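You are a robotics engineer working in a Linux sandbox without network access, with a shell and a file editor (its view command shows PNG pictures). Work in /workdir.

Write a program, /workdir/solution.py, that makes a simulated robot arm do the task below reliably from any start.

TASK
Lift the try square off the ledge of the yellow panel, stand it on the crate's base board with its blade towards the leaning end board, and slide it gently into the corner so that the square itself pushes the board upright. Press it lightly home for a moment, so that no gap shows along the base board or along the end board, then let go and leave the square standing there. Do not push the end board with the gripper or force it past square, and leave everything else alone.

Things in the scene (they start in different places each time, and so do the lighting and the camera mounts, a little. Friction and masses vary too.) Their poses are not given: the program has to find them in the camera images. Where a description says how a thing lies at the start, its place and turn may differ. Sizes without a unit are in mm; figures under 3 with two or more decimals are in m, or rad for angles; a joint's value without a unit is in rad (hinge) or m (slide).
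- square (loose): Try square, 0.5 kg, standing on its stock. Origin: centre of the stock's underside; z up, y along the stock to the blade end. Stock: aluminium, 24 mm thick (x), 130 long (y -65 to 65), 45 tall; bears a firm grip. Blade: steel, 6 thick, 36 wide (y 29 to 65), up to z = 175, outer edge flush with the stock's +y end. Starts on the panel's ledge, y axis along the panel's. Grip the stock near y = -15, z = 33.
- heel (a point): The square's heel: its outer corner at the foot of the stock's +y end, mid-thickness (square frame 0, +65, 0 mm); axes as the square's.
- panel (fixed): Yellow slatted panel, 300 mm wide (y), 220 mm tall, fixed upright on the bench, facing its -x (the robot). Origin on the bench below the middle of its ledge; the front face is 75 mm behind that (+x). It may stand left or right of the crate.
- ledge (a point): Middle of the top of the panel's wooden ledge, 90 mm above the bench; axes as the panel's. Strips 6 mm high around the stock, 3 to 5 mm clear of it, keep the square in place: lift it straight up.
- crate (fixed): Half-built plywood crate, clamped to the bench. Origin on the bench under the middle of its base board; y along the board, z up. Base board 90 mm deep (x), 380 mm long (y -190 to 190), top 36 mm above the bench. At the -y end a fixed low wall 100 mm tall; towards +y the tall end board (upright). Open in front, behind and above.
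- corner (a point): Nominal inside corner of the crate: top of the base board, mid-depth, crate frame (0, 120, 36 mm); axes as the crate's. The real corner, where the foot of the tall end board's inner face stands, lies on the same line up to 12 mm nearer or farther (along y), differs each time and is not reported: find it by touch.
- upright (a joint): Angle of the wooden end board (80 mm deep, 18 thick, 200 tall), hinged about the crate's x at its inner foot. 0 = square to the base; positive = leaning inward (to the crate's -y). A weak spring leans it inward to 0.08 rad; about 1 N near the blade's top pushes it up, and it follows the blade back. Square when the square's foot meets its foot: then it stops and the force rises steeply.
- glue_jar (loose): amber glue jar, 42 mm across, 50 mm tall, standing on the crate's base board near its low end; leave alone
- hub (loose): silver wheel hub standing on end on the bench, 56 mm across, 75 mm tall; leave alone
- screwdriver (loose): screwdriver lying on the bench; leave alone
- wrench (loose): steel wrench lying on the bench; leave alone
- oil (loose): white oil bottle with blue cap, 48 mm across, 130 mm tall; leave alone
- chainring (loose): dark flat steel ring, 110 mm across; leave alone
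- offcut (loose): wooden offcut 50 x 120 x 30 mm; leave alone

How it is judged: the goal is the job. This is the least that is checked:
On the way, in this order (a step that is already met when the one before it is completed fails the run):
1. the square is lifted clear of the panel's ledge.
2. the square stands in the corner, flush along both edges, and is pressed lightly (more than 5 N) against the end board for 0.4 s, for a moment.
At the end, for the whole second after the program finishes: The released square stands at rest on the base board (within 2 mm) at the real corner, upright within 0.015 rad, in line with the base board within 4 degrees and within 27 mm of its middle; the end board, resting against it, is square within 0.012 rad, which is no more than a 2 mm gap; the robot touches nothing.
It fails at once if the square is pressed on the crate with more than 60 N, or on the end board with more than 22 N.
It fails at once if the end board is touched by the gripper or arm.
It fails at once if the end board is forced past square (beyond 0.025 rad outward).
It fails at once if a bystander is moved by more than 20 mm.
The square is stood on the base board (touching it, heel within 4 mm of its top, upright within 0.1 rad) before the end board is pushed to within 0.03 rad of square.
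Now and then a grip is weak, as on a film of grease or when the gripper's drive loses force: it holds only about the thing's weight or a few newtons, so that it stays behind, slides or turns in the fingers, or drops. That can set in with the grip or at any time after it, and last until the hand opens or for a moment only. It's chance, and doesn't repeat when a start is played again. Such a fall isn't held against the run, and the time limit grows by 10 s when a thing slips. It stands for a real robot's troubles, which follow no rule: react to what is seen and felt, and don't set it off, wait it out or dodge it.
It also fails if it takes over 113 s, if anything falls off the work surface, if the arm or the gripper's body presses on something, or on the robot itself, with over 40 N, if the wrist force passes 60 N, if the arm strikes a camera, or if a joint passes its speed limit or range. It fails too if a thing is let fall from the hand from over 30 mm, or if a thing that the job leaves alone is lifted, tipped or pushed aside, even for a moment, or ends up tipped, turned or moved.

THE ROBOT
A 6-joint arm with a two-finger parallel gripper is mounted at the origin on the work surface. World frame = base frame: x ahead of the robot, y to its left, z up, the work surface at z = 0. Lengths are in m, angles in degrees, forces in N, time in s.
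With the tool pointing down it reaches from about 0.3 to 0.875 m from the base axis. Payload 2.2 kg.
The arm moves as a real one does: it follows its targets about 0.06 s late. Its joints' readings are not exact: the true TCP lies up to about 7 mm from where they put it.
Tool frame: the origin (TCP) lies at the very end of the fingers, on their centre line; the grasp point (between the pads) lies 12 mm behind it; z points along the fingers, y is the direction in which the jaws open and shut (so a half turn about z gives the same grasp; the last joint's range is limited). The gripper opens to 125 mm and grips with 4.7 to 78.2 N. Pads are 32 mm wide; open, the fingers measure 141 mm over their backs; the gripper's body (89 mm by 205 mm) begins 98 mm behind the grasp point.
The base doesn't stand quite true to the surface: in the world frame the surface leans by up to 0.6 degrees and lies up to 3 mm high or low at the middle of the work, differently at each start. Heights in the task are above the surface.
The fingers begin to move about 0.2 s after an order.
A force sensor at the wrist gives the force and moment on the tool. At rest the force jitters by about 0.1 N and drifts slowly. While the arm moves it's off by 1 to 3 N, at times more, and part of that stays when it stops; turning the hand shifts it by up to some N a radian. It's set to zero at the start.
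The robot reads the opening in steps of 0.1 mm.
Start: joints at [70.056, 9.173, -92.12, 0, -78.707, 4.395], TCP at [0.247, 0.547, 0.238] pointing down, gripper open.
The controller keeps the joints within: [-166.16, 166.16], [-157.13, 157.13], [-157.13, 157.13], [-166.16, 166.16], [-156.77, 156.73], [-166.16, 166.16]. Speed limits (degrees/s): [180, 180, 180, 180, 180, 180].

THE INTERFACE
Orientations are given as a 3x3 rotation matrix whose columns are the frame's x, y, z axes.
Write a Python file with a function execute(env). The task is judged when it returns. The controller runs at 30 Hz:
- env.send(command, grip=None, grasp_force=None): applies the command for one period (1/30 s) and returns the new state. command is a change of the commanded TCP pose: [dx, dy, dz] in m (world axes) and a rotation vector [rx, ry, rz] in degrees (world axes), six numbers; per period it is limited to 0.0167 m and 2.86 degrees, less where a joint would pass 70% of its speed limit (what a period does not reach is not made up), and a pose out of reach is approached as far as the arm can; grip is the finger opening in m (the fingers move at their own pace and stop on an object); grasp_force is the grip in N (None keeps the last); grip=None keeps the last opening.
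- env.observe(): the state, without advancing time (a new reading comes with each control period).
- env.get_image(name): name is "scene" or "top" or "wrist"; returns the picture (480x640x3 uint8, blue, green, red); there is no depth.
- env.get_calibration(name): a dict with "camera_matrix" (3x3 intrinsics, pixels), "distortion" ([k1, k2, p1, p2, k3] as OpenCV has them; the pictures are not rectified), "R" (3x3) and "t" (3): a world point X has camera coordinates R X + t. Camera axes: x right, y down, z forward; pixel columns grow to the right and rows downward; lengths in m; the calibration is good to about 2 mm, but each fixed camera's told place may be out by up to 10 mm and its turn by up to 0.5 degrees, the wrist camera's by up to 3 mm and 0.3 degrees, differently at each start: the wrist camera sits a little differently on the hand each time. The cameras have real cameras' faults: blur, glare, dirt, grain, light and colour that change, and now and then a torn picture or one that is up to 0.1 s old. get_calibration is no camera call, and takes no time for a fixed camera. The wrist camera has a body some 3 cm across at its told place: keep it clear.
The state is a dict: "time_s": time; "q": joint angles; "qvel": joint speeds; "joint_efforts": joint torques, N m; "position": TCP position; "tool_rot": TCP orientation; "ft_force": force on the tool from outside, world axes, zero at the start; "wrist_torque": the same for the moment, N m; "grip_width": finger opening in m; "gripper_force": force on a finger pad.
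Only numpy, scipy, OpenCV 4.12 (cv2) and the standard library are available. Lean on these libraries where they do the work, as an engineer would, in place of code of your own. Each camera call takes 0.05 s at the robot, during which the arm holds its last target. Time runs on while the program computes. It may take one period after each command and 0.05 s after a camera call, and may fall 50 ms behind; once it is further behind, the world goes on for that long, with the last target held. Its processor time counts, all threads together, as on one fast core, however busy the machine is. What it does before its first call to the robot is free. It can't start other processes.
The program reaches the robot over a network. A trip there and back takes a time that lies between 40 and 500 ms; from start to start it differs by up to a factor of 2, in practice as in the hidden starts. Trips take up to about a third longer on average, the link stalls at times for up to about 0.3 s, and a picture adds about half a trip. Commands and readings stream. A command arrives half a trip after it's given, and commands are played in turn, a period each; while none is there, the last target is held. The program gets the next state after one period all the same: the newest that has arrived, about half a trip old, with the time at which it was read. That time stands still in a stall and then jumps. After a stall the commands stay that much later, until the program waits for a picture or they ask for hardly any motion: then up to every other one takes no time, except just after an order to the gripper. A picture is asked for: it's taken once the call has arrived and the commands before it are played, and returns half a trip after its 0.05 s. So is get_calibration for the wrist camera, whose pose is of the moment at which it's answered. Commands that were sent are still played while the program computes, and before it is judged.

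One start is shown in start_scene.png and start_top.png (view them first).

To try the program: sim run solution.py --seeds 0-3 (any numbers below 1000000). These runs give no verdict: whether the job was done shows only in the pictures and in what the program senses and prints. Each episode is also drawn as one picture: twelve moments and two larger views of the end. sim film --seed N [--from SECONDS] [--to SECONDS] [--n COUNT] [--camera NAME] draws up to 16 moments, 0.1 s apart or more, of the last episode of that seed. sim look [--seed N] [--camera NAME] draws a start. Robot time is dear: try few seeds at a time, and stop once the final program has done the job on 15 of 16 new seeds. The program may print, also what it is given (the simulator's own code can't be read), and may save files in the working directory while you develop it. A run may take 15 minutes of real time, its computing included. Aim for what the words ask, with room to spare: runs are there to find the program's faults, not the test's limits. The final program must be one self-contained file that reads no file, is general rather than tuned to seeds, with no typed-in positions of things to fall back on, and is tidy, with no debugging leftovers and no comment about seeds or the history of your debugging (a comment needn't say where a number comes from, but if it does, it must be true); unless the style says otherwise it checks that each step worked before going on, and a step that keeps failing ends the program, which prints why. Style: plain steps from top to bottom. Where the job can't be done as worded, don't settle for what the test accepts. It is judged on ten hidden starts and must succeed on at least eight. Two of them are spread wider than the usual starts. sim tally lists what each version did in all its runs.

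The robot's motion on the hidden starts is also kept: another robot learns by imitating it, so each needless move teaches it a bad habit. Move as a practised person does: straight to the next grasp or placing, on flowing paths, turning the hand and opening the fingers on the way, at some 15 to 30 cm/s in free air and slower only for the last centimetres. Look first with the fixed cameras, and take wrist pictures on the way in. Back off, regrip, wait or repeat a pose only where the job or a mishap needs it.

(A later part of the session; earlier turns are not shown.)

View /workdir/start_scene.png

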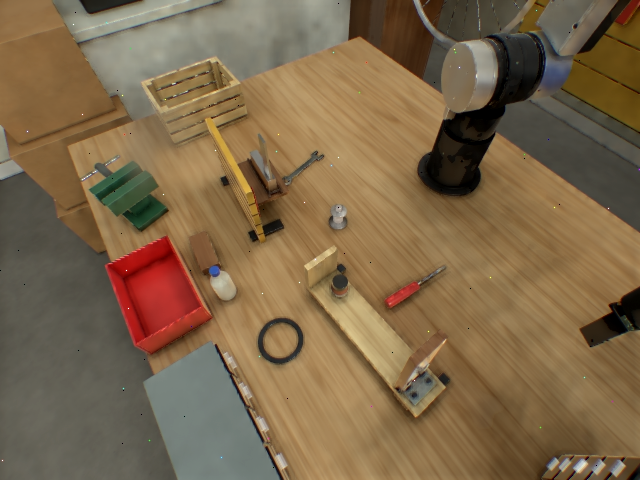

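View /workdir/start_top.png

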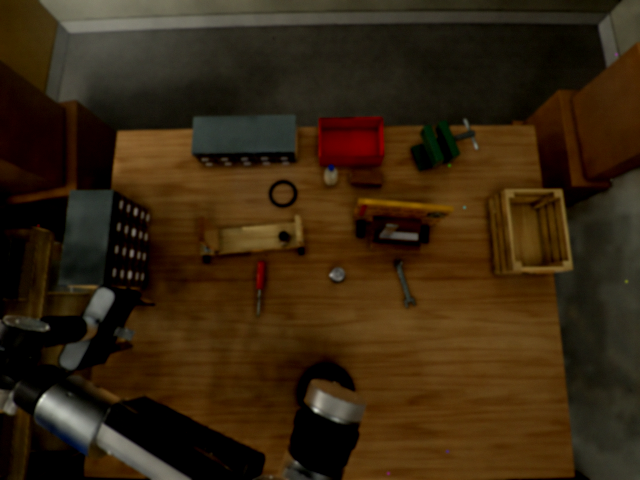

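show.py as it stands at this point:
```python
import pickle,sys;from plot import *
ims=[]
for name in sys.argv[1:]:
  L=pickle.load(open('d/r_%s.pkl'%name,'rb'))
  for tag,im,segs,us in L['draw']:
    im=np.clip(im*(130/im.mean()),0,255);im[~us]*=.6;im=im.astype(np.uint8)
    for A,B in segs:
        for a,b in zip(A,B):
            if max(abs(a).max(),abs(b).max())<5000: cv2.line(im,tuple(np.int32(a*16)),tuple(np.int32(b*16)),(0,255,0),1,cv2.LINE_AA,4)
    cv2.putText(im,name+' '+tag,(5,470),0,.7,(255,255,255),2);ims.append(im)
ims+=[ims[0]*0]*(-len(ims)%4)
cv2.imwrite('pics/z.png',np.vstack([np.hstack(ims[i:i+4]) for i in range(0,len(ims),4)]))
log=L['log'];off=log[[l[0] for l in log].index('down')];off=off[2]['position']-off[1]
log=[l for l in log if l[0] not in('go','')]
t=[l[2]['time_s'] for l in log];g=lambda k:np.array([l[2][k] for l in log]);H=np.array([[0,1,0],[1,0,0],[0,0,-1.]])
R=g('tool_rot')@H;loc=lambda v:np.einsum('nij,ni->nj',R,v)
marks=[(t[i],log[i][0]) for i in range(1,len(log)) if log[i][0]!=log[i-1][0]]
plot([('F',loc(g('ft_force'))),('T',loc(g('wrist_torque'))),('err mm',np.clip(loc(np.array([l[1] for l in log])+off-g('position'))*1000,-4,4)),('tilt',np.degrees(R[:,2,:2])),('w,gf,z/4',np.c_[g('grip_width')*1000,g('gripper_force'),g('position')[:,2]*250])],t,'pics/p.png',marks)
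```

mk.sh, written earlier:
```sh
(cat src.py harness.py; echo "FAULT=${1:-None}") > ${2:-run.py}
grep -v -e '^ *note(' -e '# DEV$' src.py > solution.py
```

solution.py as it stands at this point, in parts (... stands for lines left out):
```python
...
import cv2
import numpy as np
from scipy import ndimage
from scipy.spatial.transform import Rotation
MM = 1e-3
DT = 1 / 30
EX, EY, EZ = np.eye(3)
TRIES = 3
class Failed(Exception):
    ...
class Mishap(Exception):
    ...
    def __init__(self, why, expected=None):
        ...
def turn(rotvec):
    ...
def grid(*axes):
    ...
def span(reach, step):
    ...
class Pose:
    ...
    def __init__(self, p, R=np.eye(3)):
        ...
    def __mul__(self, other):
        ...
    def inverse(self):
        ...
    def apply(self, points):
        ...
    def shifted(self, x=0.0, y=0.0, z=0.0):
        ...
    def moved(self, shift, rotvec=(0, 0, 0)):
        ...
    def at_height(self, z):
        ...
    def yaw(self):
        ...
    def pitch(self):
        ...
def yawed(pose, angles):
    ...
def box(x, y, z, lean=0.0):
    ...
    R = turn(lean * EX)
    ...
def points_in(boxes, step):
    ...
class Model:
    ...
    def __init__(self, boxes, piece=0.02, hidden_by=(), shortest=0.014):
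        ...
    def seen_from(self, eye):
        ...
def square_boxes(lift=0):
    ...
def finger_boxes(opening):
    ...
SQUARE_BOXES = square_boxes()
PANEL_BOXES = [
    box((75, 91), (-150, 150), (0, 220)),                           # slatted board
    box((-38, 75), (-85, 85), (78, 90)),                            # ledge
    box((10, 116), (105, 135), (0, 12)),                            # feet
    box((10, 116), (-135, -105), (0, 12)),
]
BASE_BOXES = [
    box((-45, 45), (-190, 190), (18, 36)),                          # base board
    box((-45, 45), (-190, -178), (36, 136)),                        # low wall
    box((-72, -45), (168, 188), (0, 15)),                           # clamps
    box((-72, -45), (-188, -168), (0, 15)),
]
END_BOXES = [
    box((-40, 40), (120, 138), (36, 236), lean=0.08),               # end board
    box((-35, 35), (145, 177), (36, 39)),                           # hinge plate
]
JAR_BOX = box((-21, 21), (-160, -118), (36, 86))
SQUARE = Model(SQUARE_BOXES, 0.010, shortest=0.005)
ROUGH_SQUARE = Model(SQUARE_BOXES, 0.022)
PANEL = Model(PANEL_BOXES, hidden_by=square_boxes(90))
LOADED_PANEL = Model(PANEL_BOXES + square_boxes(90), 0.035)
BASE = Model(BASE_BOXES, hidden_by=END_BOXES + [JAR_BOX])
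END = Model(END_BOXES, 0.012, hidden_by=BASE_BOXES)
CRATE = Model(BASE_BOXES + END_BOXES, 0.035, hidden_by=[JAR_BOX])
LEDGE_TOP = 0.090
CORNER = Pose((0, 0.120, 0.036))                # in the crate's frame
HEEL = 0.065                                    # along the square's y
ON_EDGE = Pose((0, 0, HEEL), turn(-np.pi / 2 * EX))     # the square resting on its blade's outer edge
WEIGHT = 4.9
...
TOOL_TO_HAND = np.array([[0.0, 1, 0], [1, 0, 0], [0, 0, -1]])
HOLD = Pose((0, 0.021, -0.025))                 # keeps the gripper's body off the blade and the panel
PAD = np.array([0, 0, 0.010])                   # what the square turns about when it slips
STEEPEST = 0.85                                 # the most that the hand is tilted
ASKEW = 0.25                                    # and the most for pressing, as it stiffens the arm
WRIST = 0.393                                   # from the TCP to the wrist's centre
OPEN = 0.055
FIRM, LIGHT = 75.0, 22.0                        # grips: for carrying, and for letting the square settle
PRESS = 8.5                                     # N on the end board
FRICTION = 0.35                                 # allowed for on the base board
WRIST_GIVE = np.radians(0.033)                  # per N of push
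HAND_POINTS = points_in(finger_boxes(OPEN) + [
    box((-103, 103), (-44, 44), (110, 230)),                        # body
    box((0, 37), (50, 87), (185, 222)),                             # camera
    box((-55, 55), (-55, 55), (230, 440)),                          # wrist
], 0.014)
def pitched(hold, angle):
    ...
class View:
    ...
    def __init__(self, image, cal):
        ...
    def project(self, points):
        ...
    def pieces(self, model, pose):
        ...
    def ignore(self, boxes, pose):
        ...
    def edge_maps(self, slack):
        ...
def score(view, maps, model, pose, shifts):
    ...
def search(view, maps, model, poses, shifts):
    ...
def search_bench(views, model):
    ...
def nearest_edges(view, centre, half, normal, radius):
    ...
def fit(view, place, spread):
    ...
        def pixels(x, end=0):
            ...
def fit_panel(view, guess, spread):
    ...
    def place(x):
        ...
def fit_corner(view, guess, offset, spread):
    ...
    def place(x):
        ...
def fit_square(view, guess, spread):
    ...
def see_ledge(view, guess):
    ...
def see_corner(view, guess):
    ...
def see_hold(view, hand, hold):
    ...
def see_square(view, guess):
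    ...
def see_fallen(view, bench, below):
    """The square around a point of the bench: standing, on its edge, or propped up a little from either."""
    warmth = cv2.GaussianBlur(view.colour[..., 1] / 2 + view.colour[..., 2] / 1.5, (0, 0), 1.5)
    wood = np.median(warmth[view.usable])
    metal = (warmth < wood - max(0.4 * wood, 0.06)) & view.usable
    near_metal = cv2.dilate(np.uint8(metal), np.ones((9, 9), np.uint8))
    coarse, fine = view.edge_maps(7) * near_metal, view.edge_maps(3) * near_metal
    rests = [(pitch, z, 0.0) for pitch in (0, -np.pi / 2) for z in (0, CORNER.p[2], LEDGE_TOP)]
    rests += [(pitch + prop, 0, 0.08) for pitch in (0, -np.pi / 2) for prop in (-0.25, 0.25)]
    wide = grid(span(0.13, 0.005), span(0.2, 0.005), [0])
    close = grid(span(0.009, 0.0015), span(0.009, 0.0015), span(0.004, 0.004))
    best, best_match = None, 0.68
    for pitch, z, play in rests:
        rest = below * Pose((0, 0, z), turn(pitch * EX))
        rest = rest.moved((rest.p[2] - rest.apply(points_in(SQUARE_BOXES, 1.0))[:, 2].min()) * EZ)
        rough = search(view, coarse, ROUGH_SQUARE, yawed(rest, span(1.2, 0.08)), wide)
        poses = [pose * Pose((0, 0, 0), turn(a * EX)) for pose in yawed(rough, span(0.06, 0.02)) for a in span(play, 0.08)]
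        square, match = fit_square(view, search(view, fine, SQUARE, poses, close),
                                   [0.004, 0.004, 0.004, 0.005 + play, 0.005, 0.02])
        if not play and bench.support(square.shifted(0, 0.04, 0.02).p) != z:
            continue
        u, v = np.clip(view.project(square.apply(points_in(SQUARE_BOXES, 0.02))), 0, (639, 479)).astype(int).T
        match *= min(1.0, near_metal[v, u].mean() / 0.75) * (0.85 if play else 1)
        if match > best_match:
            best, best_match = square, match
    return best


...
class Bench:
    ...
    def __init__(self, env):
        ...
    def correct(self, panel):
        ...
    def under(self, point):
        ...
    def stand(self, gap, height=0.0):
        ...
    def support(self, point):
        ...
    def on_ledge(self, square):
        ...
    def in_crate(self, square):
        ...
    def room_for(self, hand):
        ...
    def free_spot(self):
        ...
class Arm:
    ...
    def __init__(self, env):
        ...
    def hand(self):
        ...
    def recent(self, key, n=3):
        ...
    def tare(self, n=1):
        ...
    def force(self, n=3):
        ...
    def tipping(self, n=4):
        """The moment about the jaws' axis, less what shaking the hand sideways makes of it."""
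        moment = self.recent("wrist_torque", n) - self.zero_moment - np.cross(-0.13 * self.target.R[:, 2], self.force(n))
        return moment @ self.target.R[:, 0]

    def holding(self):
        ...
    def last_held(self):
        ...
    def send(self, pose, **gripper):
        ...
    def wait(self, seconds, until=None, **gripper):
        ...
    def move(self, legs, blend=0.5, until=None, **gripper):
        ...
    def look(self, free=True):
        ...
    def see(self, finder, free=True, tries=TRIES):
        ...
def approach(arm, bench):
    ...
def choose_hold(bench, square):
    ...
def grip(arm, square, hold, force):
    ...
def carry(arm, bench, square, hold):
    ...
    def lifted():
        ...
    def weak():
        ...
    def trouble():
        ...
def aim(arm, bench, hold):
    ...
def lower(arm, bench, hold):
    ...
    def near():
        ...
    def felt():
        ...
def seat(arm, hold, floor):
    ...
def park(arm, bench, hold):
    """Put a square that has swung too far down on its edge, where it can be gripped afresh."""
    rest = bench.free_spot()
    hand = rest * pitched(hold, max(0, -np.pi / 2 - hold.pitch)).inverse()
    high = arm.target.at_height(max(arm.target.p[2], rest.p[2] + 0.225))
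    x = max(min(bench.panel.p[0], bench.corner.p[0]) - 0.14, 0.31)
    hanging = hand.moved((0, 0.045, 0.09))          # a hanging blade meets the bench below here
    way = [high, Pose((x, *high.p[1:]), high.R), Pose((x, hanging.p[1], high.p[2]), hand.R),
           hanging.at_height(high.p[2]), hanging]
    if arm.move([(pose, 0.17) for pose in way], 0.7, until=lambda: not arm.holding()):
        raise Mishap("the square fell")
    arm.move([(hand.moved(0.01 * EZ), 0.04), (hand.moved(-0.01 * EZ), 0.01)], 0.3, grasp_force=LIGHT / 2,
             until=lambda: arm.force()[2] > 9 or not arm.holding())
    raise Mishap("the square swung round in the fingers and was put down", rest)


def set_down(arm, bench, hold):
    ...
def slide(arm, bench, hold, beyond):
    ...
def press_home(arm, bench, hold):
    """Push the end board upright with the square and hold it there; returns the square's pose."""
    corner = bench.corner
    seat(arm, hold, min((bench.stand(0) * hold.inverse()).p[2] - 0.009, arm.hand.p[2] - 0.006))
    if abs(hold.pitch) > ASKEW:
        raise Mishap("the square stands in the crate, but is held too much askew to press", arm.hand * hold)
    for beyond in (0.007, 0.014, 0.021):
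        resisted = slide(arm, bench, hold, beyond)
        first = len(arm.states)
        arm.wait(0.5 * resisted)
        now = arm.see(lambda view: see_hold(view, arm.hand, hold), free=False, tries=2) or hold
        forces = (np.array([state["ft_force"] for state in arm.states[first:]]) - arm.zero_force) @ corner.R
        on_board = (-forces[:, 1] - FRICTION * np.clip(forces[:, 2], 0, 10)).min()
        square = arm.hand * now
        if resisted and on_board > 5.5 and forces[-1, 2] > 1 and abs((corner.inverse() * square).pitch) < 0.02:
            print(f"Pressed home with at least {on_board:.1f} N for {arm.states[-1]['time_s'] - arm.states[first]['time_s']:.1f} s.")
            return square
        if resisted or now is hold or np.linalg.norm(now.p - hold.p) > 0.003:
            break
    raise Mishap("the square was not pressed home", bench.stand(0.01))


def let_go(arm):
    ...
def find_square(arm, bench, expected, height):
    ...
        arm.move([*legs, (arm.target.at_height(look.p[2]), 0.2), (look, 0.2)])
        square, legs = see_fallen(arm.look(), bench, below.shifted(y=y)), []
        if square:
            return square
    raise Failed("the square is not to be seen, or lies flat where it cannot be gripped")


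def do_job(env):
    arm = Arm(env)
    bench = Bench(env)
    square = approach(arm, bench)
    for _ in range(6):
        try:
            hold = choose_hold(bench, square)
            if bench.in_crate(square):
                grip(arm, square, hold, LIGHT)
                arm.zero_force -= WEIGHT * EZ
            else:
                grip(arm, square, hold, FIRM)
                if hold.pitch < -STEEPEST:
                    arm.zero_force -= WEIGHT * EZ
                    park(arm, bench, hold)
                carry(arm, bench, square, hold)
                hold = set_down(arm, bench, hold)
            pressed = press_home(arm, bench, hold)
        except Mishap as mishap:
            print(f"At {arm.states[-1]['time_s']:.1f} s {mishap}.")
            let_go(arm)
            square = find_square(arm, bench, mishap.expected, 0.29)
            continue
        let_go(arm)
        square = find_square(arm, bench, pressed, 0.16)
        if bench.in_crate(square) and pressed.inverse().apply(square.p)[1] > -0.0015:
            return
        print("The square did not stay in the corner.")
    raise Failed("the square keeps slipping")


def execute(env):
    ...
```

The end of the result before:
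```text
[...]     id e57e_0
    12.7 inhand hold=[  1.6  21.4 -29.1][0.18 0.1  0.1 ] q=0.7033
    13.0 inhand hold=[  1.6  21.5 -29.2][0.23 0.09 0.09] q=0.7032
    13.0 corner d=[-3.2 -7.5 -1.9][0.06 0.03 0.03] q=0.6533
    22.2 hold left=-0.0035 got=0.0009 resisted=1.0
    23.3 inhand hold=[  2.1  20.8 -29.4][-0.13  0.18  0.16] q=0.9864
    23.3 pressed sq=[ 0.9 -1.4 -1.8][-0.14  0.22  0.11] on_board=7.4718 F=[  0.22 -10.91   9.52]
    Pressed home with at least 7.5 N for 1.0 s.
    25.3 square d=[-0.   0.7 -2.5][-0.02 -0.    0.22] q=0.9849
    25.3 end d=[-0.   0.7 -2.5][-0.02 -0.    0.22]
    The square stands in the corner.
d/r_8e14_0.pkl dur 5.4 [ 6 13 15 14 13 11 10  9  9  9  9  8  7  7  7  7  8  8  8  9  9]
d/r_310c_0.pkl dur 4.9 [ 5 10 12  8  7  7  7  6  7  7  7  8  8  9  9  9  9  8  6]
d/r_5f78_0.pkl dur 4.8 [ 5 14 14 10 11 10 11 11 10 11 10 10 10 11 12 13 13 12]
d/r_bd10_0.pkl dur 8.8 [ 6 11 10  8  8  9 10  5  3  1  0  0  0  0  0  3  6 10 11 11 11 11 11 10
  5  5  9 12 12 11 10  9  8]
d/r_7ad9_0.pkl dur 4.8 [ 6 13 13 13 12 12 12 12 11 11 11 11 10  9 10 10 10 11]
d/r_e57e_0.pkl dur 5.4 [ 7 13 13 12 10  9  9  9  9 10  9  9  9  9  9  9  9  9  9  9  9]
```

```bash
cd /workdir; python3 show.py e57e_0 bd10_0
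```

View /workdir/pics/p.png

View /workdir/pics/z.png

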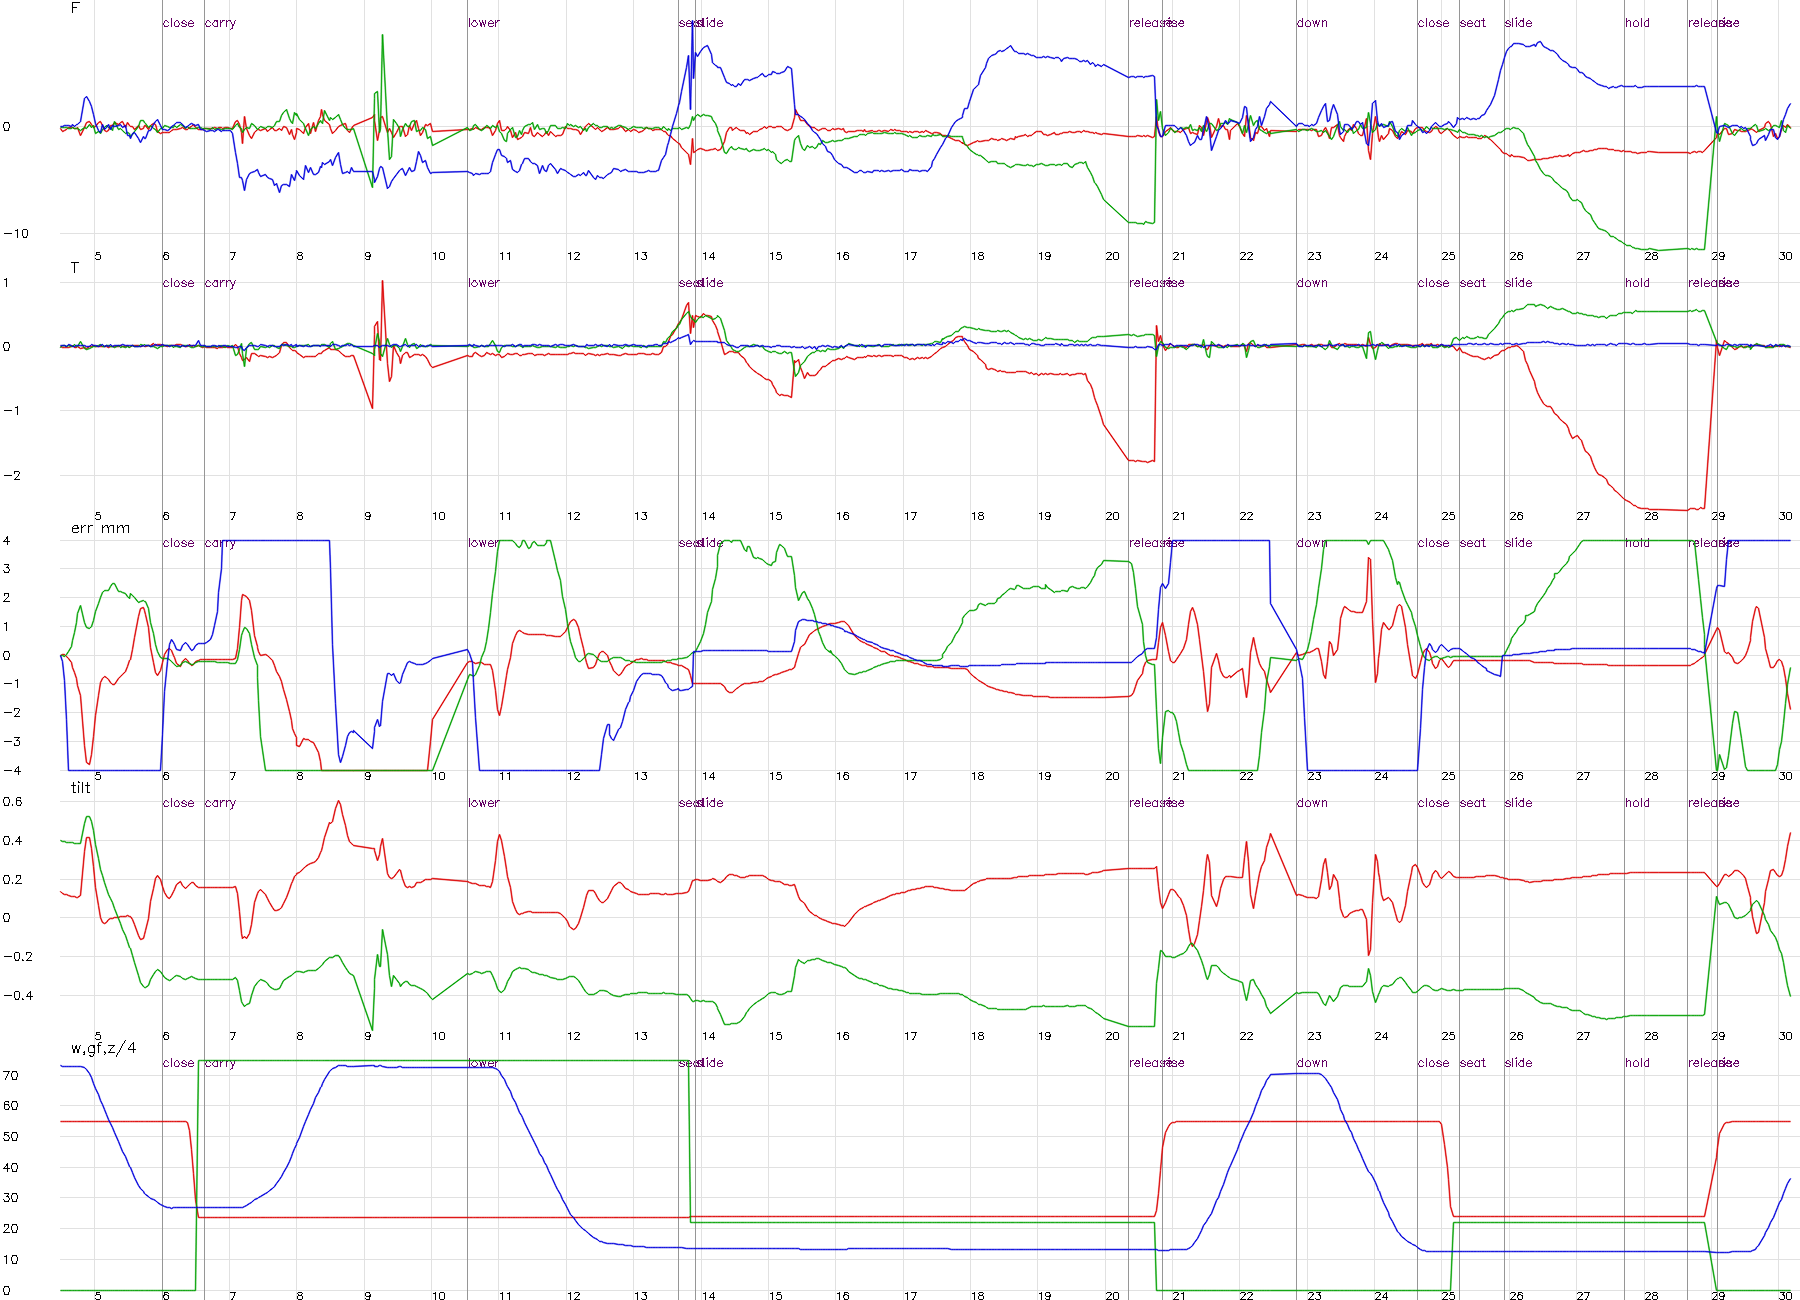

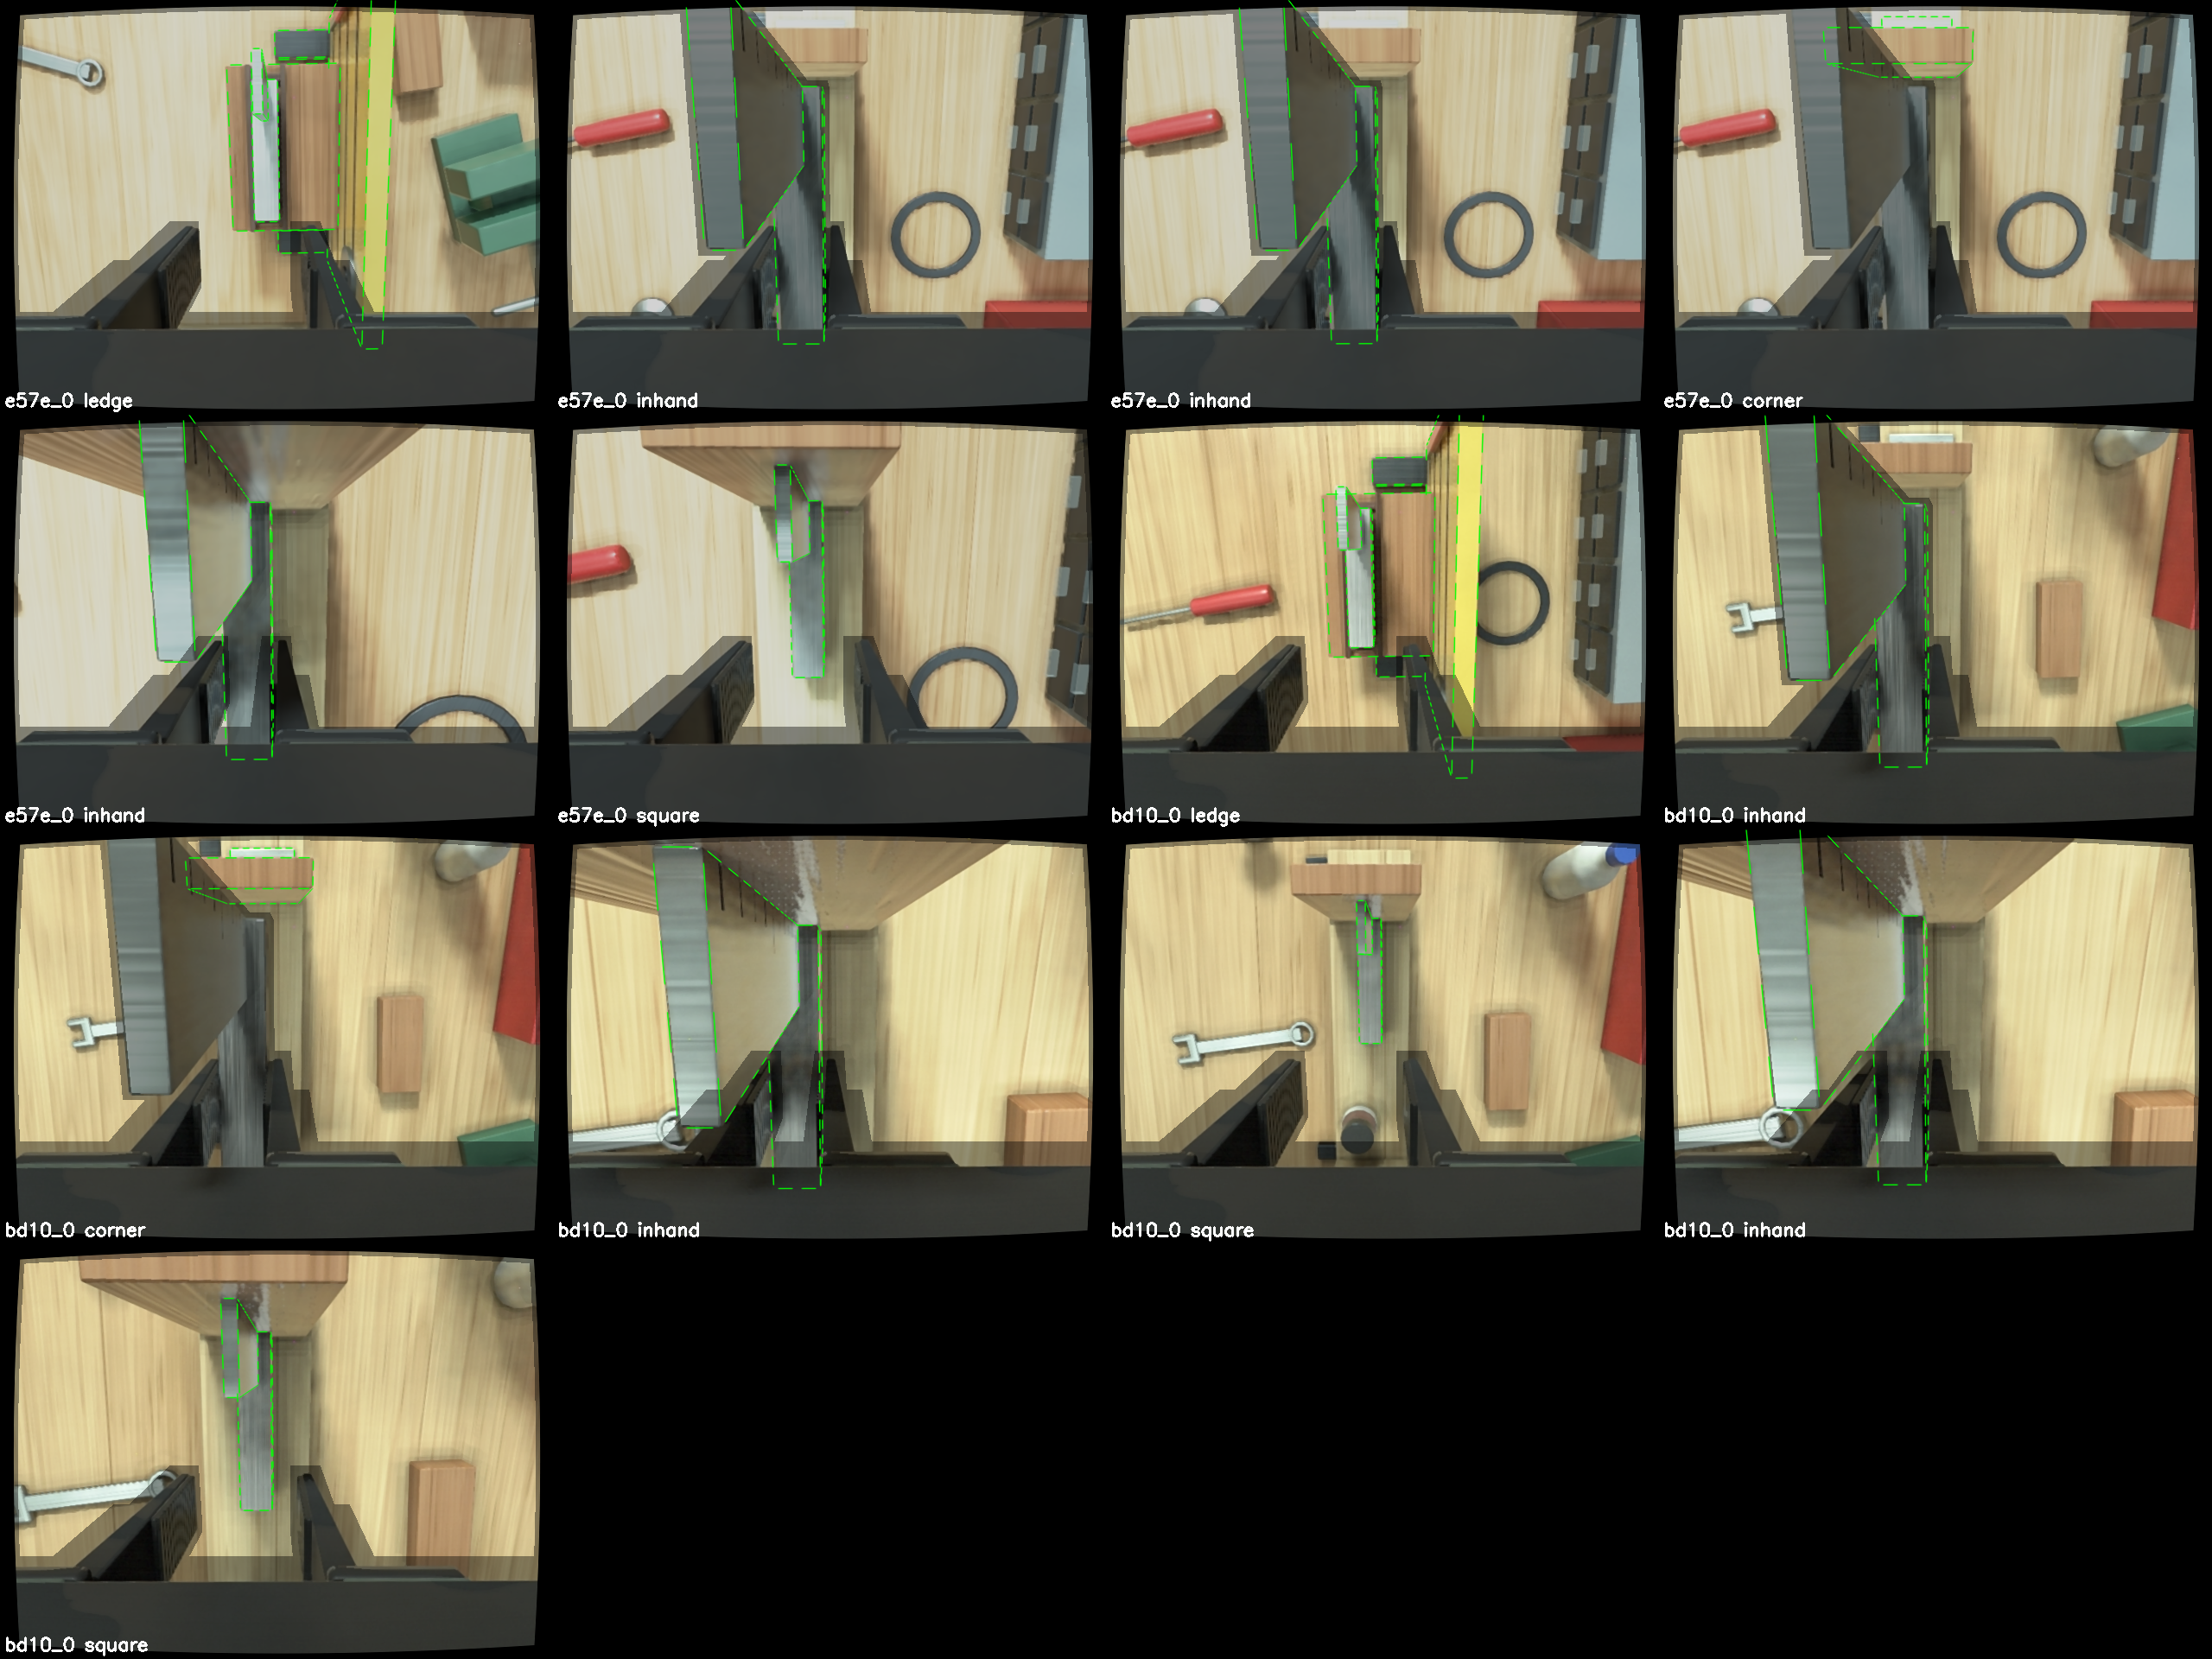

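```bash
cd /workdir; python3 - <<'E'
s=open('src.py').read()
def rep(a,b):
    global s
    assert s.count(a)==1,(s.count(a),a); s=s.replace(a,b)
rep('''            print(f"Pressed home with at least {on_board:.1f} N for {arm.states[-1]['time_s'] - arm.states[first]['time_s']:.1f} s.")
''','''            seconds = arm.states[-1]["time_s"] - arm.states[first]["time_s"]
            print(f"Pressed home with at least {on_board:.1f} N for {seconds:.1f} s.")
''')
rep('''    """Put a square that has swung too far down on its edge, where it can be gripped afresh."""''','''    """Rest a square that has swung too far on its edge; always ends in a Mishap, for a fresh grip."""''')
rep('''        poses = [pose * Pose((0, 0, 0), turn(a * EX)) for pose in yawed(rough, span(0.06, 0.02)) for a in span(play, 0.08)]''','''        poses = [pose * Pose((0, 0, 0), turn(a * EX))
                 for pose in yawed(rough, span(0.06, 0.02)) for a in span(play, 0.08)]''')
rep('''        moment = self.recent("wrist_torque", n) - self.zero_moment - np.cross(-0.13 * self.target.R[:, 2], self.force(n))
        return moment @ self.target.R[:, 0]''','''        across, ahead, _ = self.target.R.T
        return (self.recent("wrist_torque", n) - self.zero_moment) @ across - 0.13 * self.force(n) @ ahead''')
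rep('''    for beyond in (0.007, 0.014, 0.021):
''','''    for beyond in (0.007, 0.014, 0.021):        # feel further only while the square has not slid in the fingers
''')
rep('''def do_job(env):
    arm''','''def do_job(env):
    """Grip, carry, set down, press home, let go and check; after a mishap, find the square and go on."""
    arm''')
rep('''                grip(arm, square, hold, LIGHT)
                arm.zero_force -= WEIGHT * EZ
''','''                grip(arm, square, hold, LIGHT)
                arm.zero_force -= WEIGHT * EZ       # count its weight as load on the base board
''')
rep('''        if bench.in_crate(square) and pressed.inverse().apply(square.p)[1] > -0.0015:
            return
        print("The square did not stay in the corner.")''','''        back = -pressed.inverse().apply(square.p)[1]
        print(f"Let go, it stands {back / MM:.1f} mm back from where it was pressed.")
        if bench.in_crate(square) and back < 0.0015:
            return''')
open('src.py','w').write(s)
E
sh mk.sh; grep -n 'note\|DEV' solution.py; awk 'length>120{print FILENAME": "FNR}' solution.py; wc -l solution.py; python3 -m pyflakes solution.py 2>&1 | head; sed -n '/-- the steps/,$p' solution.py
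```

```bash
cd /workdir; sim run solution.py --seeds 200-215 | grep -v -e printed | sed "s/peaks (forces.*limit)://"
```

```text
899 solution.py
# ------------------------------------------------------------------ the steps

def approach(arm, bench):
    """Go over the ledge, the fingertips above the blade, and find the square."""
    look = bench.panel.shifted(-0.004, -0.035, 0.288)
    early = Pose(0.75 * arm.target.p + 0.25 * look.p, arm.target.R).at_height(look.p[2])
    arm.move([(early, 0.28), (look, 0.28)], 0.6, grip=OPEN)
    found = arm.see(lambda view: see_ledge(view, bench.panel))
    if not found:
        raise Failed("the wrist camera does not show the square on the ledge")
    bench.correct(found[0])
    return found[1]


def choose_hold(bench, square):
    """The most upright hold for which there is room."""
    if bench.on_ledge(square) or bench.in_crate(square):
        return HOLD
    for angle in np.arange(0, -2.2, -0.2):
        hold = pitched(HOLD, angle)
        if abs(square.pitch - angle) < STEEPEST and bench.room_for(square * hold.inverse()):
            return hold
    raise Failed("there is no room to grip the square where it has fallen")


def grip(arm, square, hold, force):
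    """Come down on the stock, clear of the blade, and close the fingers."""
    hand = square * hold.inverse()
    legs = [(hand.shifted(0, -0.003, 0.025), 0.2), (hand, 0.07)]
    if np.linalg.norm(hand.inverse().apply(arm.target.p)[:2]) > 0.03:
        lined_up = hand.shifted(0, -0.006, 0.15)
        legs = [(lined_up.at_height(max(arm.target.p[2], lined_up.p[2])), 0.2), (lined_up, 0.2), *legs]
    arm.tare()
    if arm.move(legs, 0.4, until=lambda: arm.force(4)[2] > 8, grip=OPEN):
        raise Mishap("the hand met something on its way down", square)
    arm.wait(1.5, until=lambda: arm.recent("grip_width", 1) < OPEN - 0.001, grip=0.0, grasp_force=force)
    arm.tare(3)
    if not (arm.wait(1.0, until=lambda: arm.recent("gripper_force", 4) > 0.8 * force) and arm.holding()):
        raise Mishap("the fingers did not grip the stock firmly", square)


def carry(arm, bench, square, hold):
    """Lift the square straight up and take it over the crate; put it back if the grip is weak."""
    start = arm.target
    from_low_end = bench.on_ledge(square) and bench.panel.inverse().apply(bench.corner.p)[1] > 0
    hover = bench.stand(0.04, 0.195 if from_low_end else 0.235) * hold.inverse()
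    legs = [(start.moved(0.025 * EZ), 0.045), (start.moved(0.05 * EZ), 0.15)]
    if bench.on_ledge(square):
        # Keep off the panel, and gain height before the crate's walls.
        x, y, z = bench.panel.inverse().apply(hover.p)
        run, below = (0.2, 0.03) if from_low_end else (-0.11, 0.0)
        legs.append((Pose(bench.panel.apply(np.array([min(0, x * run / y), run, z - below])), start.R), 0.25))
    else:
        legs.append((start.at_height(hover.p[2] + 0.03), 0.25))

    def lifted():
        return arm.hand.p[2] - start.p[2]

    def weak():
        pull = -arm.force(4)[2]
        unloaded = pull < 2.0 or (pull < 3.5 and arm.tipping() > -0.05)
        return arm.recent("gripper_force") < 0.5 * FIRM or (lifted() > 0.004 and unloaded)

    def trouble():
        return not arm.holding() or (lifted() < 0.02 and weak()) or np.linalg.norm(arm.force(6)) > 20

    if not arm.move([*legs, (hover, 0.25)], until=trouble):
        return
    if lifted() < 0.04:
        arm.move([(start.moved(0.01 * EZ), 0.08), (start, 0.02)], 0.3,
                 until=lambda: arm.force()[2] > 6 or not arm.holding(), grasp_force=LIGHT)
        raise Mishap("the square did not come up with the hand", square)
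    if arm.holding():
        raise Failed("the square ran into something")
    raise Mishap("the square fell")


def aim(arm, bench, hold):
    """See how the square sits in the hand and, if in good view, the corner below; returns the hold."""
    for _ in range(TRIES):
        view = arm.look()
        if not arm.holding():
            raise Mishap("the square fell")
        seen = see_hold(view, arm.hand, hold)
        if seen:
            hold = Pose(seen.p, turn(seen.pitch * (abs(seen.pitch) > 0.02) * EX))
            if hold.pitch < -STEEPEST or abs(arm.hand.pitch) > ASKEW or arm.hand.p[2] < bench.corner.p[2] + 0.19:
                return hold
        view.ignore(SQUARE_BOXES, arm.hand * (seen or hold))
        corner = see_corner(view, bench.corner)
        if corner:
            bench.corner, bench.doubt = corner, 0.002
        if seen and corner:
            break
    # Where the pictures do not tell, the moment does: a square that hangs down no longer tips the hand.
    return hold if seen or arm.tipping(1) < -0.06 else pitched(HOLD, -2.0)


def lower(arm, bench, hold):
    """Lower the square onto the base board, just clear of the end board. False if it slips on the way."""
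    stand = bench.stand(0.021 + bench.doubt + 0.01 * abs(hold.pitch)) * hold.inverse()
    arm.zero_force = arm.recent("ft_force", 1)
    tipping, squeeze, first = arm.tipping(1), arm.recent("gripper_force", 1), len(arm.states)

    def near():
        return arm.hand.p[2] < stand.p[2] + 0.012

    def felt():
        if len(arm.states) < first + 4:
            return False
        if near():
            return arm.force()[2] > 2.0
        return (arm.recent("gripper_force", 2) < 0.5 * squeeze or abs(arm.tipping(5) - tipping) > 0.14
                or arm.force(5)[2] > 4.5)

    stages = (0.04, 0.18), (0.01, 0.08), (0.004, 0.011), (-0.008, 0.004)
    arm.move([(stand.moved(z * EZ), speed) for z, speed in stages if z < 0 or stand.p[2] + z < arm.target.p[2]],
             until=felt)
    return near()


def seat(arm, hold, floor):
    """Ease the grip and bear down: the square turns between the pads until it stands flat.

    The light grip cannot keep it tilted under the load that is waited for."""
    arm.send(arm.target.at_height(max(arm.target.p[2], arm.hand.p[2] - 0.0015)), grasp_force=LIGHT)
    for _ in range(round(8 / DT)):
        load = arm.force()[2]
        if load > 9 and arm.recent("gripper_force") < 1.5 * LIGHT:
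            arm.send(arm.target.at_height(arm.hand.p[2] - 0.0001))
            return
        if not arm.holding() or arm.target.p[2] < floor:
            break
        arm.send(arm.target.moved(-np.clip(0.0004 * (10 - load), 0, 0.004) * DT * EZ))
    raise Mishap("the square does not stand firmly on the base board", arm.hand * hold)


def park(arm, bench, hold):
    """Rest a square that has swung too far on its edge; always ends in a Mishap, for a fresh grip."""
    rest = bench.free_spot()
    hand = rest * pitched(hold, max(0, -np.pi / 2 - hold.pitch)).inverse()
    high = arm.target.at_height(max(arm.target.p[2], rest.p[2] + 0.225))
    x = max(min(bench.panel.p[0], bench.corner.p[0]) - 0.14, 0.31)
    hanging = hand.moved((0, 0.045, 0.09))          # a hanging blade meets the bench below here
    way = [high, Pose((x, *high.p[1:]), high.R), Pose((x, hanging.p[1], high.p[2]), hand.R),
           hanging.at_height(high.p[2]), hanging]
    if arm.move([(pose, 0.17) for pose in way], 0.7, until=lambda: not arm.holding()):
        raise Mishap("the square fell")
    arm.move([(hand.moved(0.01 * EZ), 0.04), (hand.moved(-0.01 * EZ), 0.01)], 0.3, grasp_force=LIGHT / 2,
             until=lambda: arm.force()[2] > 9 or not arm.holding())
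    raise Mishap("the square swung round in the fingers and was put down", rest)


def set_down(arm, bench, hold):
    """Stand the carried square on the base board, tilting the hand if it has turned; returns the hold."""
    for _ in range(2 * TRIES):
        hold = aim(arm, bench, hold)
        square = bench.corner.inverse() * arm.hand * hold
        if hold.pitch < -STEEPEST:
            arm.tare()
            park(arm, bench, hold)
        elif abs(square.pitch) > 0.03:
            arm.move([(bench.stand(0.04, max(square.p[2], 0.06)) * hold.inverse(), 0.1)])
        elif lower(arm, bench, hold):
            return hold
    raise Failed("the square keeps turning in the fingers")


def slide(arm, bench, hold, beyond):
    """Slide towards the corner under a light load until it resists (True) or is beyond where it should."""
    across, ahead, up = bench.corner.R.T
    home = (bench.stand(0) * hold.inverse()).p
    level, p, speed, lean, fresh = arm.target.R, arm.target.p, 0.0, 0.0, True
    floor = p[2] - 0.004
    for _ in range(round(15 / DT)):
        push, load = -arm.force() @ ahead, arm.force() @ up
        wanted = PRESS + FRICTION * np.clip(load, 0, 10)
        left = (home - p) @ ahead
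        if push > wanted - 1 and load > 2:
            return True
        if left < -beyond or not arm.holding():
            break
        # Slow down for the corner, never run up to it off the base board, and stand still while the readings do.
        close = left - bench.doubt
        speed = fresh * min(speed + 0.002, np.clip((close + 0.001) / 0.4, 0.004, 0.012),
                            (0.0006 if close < 0.002 else 0.002) * (wanted - push),
                            1.0 if close > 0.006 else 0.003 * max(load - 1, 0))
        sink = fresh * np.clip(0.00012 * (np.clip(load, 7, 10) - load), -0.001, 0.001 * (p[2] > floor))
        lean += 0.2 * (WRIST_GIVE * push - lean)
        p = p + (speed * ahead - sink * up) * DT
        fresh = arm.send(Pose(p, turn(lean * across) @ level))
    return False


def press_home(arm, bench, hold):
    """Push the end board upright with the square and hold it there; returns the square's pose."""
    corner = bench.corner
    seat(arm, hold, min((bench.stand(0) * hold.inverse()).p[2] - 0.009, arm.hand.p[2] - 0.006))
    if abs(hold.pitch) > ASKEW:
        raise Mishap("the square stands in the crate, but is held too much askew to press", arm.hand * hold)
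    for beyond in (0.007, 0.014, 0.021):        # feel further only while the square has not slid in the fingers
        resisted = slide(arm, bench, hold, beyond)
        first = len(arm.states)
        arm.wait(0.5 * resisted)
        now = arm.see(lambda view: see_hold(view, arm.hand, hold), free=False, tries=2) or hold
        forces = (np.array([state["ft_force"] for state in arm.states[first:]]) - arm.zero_force) @ corner.R
        on_board = (-forces[:, 1] - FRICTION * np.clip(forces[:, 2], 0, 10)).min()
        square = arm.hand * now
        if resisted and on_board > 5.5 and forces[-1, 2] > 1 and abs((corner.inverse() * square).pitch) < 0.02:
            seconds = arm.states[-1]["time_s"] - arm.states[first]["time_s"]
            print(f"Pressed home with at least {on_board:.1f} N for {seconds:.1f} s.")
            return square
        if resisted or now is hold or np.linalg.norm(now.p - hold.p) > 0.003:
            break
    raise Mishap("the square was not pressed home", bench.stand(0.01))


def let_go(arm):
    """Take the strain off the arm and open the fingers."""
    arm.wait(DT, grip=OPEN)
    if np.linalg.norm(arm.hand.p - arm.target.p) < 0.008:
        arm.move([(Pose(arm.hand.p + 0.0005 * arm.hand.R[:, 1], arm.target.R), 0.02)], 0.15)
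    if not arm.wait(2.0, until=lambda: arm.recent("grip_width", 1) > 0.032):
        raise Failed("the fingers do not open")


def find_square(arm, bench, expected, height):
    """Rise to a height over the bench and find the square, where it is expected or else round about."""
    below = bench.under(expected.p if expected else (arm.last_held() + arm.hand.p) / 2)
    legs = [(arm.target.shifted(0, -0.004, 0.04), 0.15)] if arm.target.p[2] < below.p[2] + height - 0.05 else []
    if expected:
        arm.move([*legs, (below.moved(0, (expected.yaw - below.yaw) * EZ).shifted(0, -0.03, height), 0.22)], 0.4)
        square = arm.see(lambda view: see_square(view, expected), tries=2)
        if square:
            return square
        legs = []
    for x, y in ((0, 0), (-0.05, -0.11), (-0.05, 0.11)):
        look = below.shifted(x, y - 0.08, 0.29)
        arm.move([*legs, (arm.target.at_height(look.p[2]), 0.2), (look, 0.2)])
        square, legs = see_fallen(arm.look(), bench, below.shifted(y=y)), []
        if square:
            return square
    raise Failed("the square is not to be seen, or lies flat where it cannot be gripped")


def do_job(env):
    """Grip, carry, set down, press home, let go and check; after a mishap, find the square and go on."""
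    arm = Arm(env)
    bench = Bench(env)
    square = approach(arm, bench)
    for _ in range(6):
        try:
            hold = choose_hold(bench, square)
            if bench.in_crate(square):
                grip(arm, square, hold, LIGHT)
                arm.zero_force -= WEIGHT * EZ       # count its weight as load on the base board
            else:
                grip(arm, square, hold, FIRM)
                if hold.pitch < -STEEPEST:
                    arm.zero_force -= WEIGHT * EZ
                    park(arm, bench, hold)
                carry(arm, bench, square, hold)
                hold = set_down(arm, bench, hold)
            pressed = press_home(arm, bench, hold)
        except Mishap as mishap:
            print(f"At {arm.states[-1]['time_s']:.1f} s {mishap}.")
            let_go(arm)
            square = find_square(arm, bench, mishap.expected, 0.29)
            continue
        let_go(arm)
        square = find_square(arm, bench, pressed, 0.16)
        back = -pressed.inverse().apply(square.p)[1]
        print(f"Let go, it stands {back / MM:.1f} mm back from where it was pressed.")
        if bench.in_crate(square) and back < 0.0015:
            return
    raise Failed("the square keeps slipping")


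def execute(env):
    try:
        do_job(env)
        print("The square stands in the corner.")
    except Failed as why:
        print(f"Stopped: {why}.")
```

```text
seed 200: ran (38.29 s, 1.53 s of it while the program computed)
   {'wrist_N': 15.0, 'joint_speed': 0.28}
    At 22.5 s the square was not pressed home.
    Pressed home with at least 8.4 N for 0.9 s.
    Let go, it stands -0.5 mm back from where it was pressed.
    The square stands in the corner.
seed 201: ran (34.45 s, 1.24 s of it while the program computed)
   {'wrist_N': 13.58, 'joint_speed': 0.29}
    At 21.1 s the square was not pressed home.
    Pressed home with at least 7.6 N for 0.9 s.
    Let go, it stands 0.3 mm back from where it was pressed.
    The square stands in the corner.
seed 202: ran (25.73 s, 0.94 s of it while the program computed)
   {'wrist_N': 13.4, 'joint_speed': 0.28}
    Pressed home with at least 7.7 N for 0.9 s.
    Let go, it stands -0.2 mm back from where it was pressed.
    The square stands in the corner.
seed 203: ran (25.05 s, 1.07 s of it while the program computed)
   {'wrist_N': 10.53, 'joint_speed': 0.27}
    Pressed home with at least 7.7 N for 0.8 s.
    Let go, it stands -0.6 mm back from where it was pressed.
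    The square stands in the corner.
seed 204: ran (25.61 s, 1.19 s of it while the program computed)
   {'wrist_N': 13.18, 'joint_speed': 0.27}
    Pressed home with at least 7.5 N for 0.8 s.
    Let go, it stands -0.2 mm back from where it was pressed.
    The square stands in the corner.
seed 205: ran (23.69 s, 0.97 s of it while the program computed)
   {'wrist_N': 12.4, 'joint_speed': 0.29}
    Pressed home with at least 7.7 N for 0.7 s.
    Let go, it stands -0.3 mm back from where it was pressed.
    The square stands in the corner.
seed 206: ran (25.87 s, 1.63 s of it while the program computed)
   {'wrist_N': 13.12, 'joint_speed': 0.28}
    Pressed home with at least 7.6 N for 0.8 s.
    Let go, it stands -0.2 mm back from where it was pressed.
    The square stands in the corner.
seed 207: ran (26.02 s, 0.99 s of it while the program computed)
   {'wrist_N': 13.3, 'joint_speed': 0.29}
    Pressed home with at least 7.6 N for 0.9 s.
    Let go, it stands -0.1 mm back from where it was pressed.
    The square stands in the corner.
seed 208: ran (35.27 s, 1.77 s of it while the program computed)
   {'wrist_N': 13.24, 'joint_speed': 0.32}
    At 20.8 s the square was not pressed home.
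    Pressed home with at least 7.4 N for 0.8 s.
    Let go, it stands -0.6 mm back from where it was pressed.
    The square stands in the corner.
seed 209: ran (21.86 s, 0.88 s of it while the program computed)
   {'wrist_N': 12.37, 'joint_speed': 0.32}
    Pressed home with at least 8.0 N for 0.8 s.
    Let go, it stands -0.7 mm back from where it was pressed.
    The square stands in the corner.
seed 210: ran (23.18 s, 1.38 s of it while the program computed)
   {'wrist_N': 11.79, 'joint_speed': 0.27}
    Pressed home with at least 7.6 N for 0.9 s.
    Let go, it stands -0.8 mm back from where it was pressed.
    The square stands in the corner.
seed 211: ran (23.17 s, 1.13 s of it while the program computed)
   {'wrist_N': 12.18, 'joint_speed': 0.28}
    Pressed home with at least 7.6 N for 0.8 s.
    Let go, it stands -0.3 mm back from where it was pressed.
    The square stands in the corner.
seed 212: ran (24.35 s, 1.62 s of it while the program computed)
   {'wrist_N': 11.27, 'joint_speed': 0.28}
    Pressed home with at least 7.7 N for 0.9 s.
    Let go, it stands -0.1 mm back from where it was pressed.
    The square stands in the corner.
seed 213: ran (34.41 s, 1.59 s of it while the program computed)
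   {'wrist_N': 10.18, 'joint_speed': 0.27}
    At 20.5 s the square was not pressed home.
    Pressed home with at least 8.0 N for 0.9 s.
    Let go, it stands -0.8 mm back from where it was pressed.
    The square stands in the corner.
seed 214: ran (23.93 s, 1.05 s of it while the program computed)
   {'wrist_N': 13.27, 'joint_speed': 0.34}
    Pressed home with at least 7.5 N for 0.8 s.
    Let go, it stands -0.1 mm back from where it was pressed.
    The square stands in the corner.
seed 215: ran (26.39 s, 1.01 s of it while the program computed)
   {'wrist_N': 13.07, 'joint_speed': 0.29}
    Pressed home with at least 7.8 N for 1.0 s.
    Let go, it stands -0.1 mm back from where it was pressed.
    The square stands in the corner.
seed 200 drawn, picture: /workdir/pics/film_74_200.png
seed 201 drawn, picture: /workdir/pics/film_74_201.png
seed 202 drawn, picture: /workdir/pics/film_74_202.png
seed 203 drawn, picture: /workdir/pics/film_74_203.png
seed 204 drawn, picture: /workdir/pics/film_74_204.png
seed 205 drawn, picture: /workdir/pics/film_74_205.png
seed 206 drawn, picture: /workdir/pics/film_74_206.png
seed 207 drawn, picture: /workdir/pics/film_74_207.png
seed 208 drawn, picture: /workdir/pics/film_74_208.png
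seed 209 drawn, picture: /workdir/pics/film_74_209.png
seed 210 drawn, picture: /workdir/pics/film_74_210.png
seed 211 drawn, picture: /workdir/pics/film_74_211.png
seed 212 drawn, picture: /workdir/pics/film_74_212.png
seed 213 drawn, picture: /workdir/pics/film_74_213.png
seed 214 drawn, picture: /workdir/pics/film_74_214.png
seed 215 drawn, picture: /workdir/pics/film_74_215.png
16 run
```

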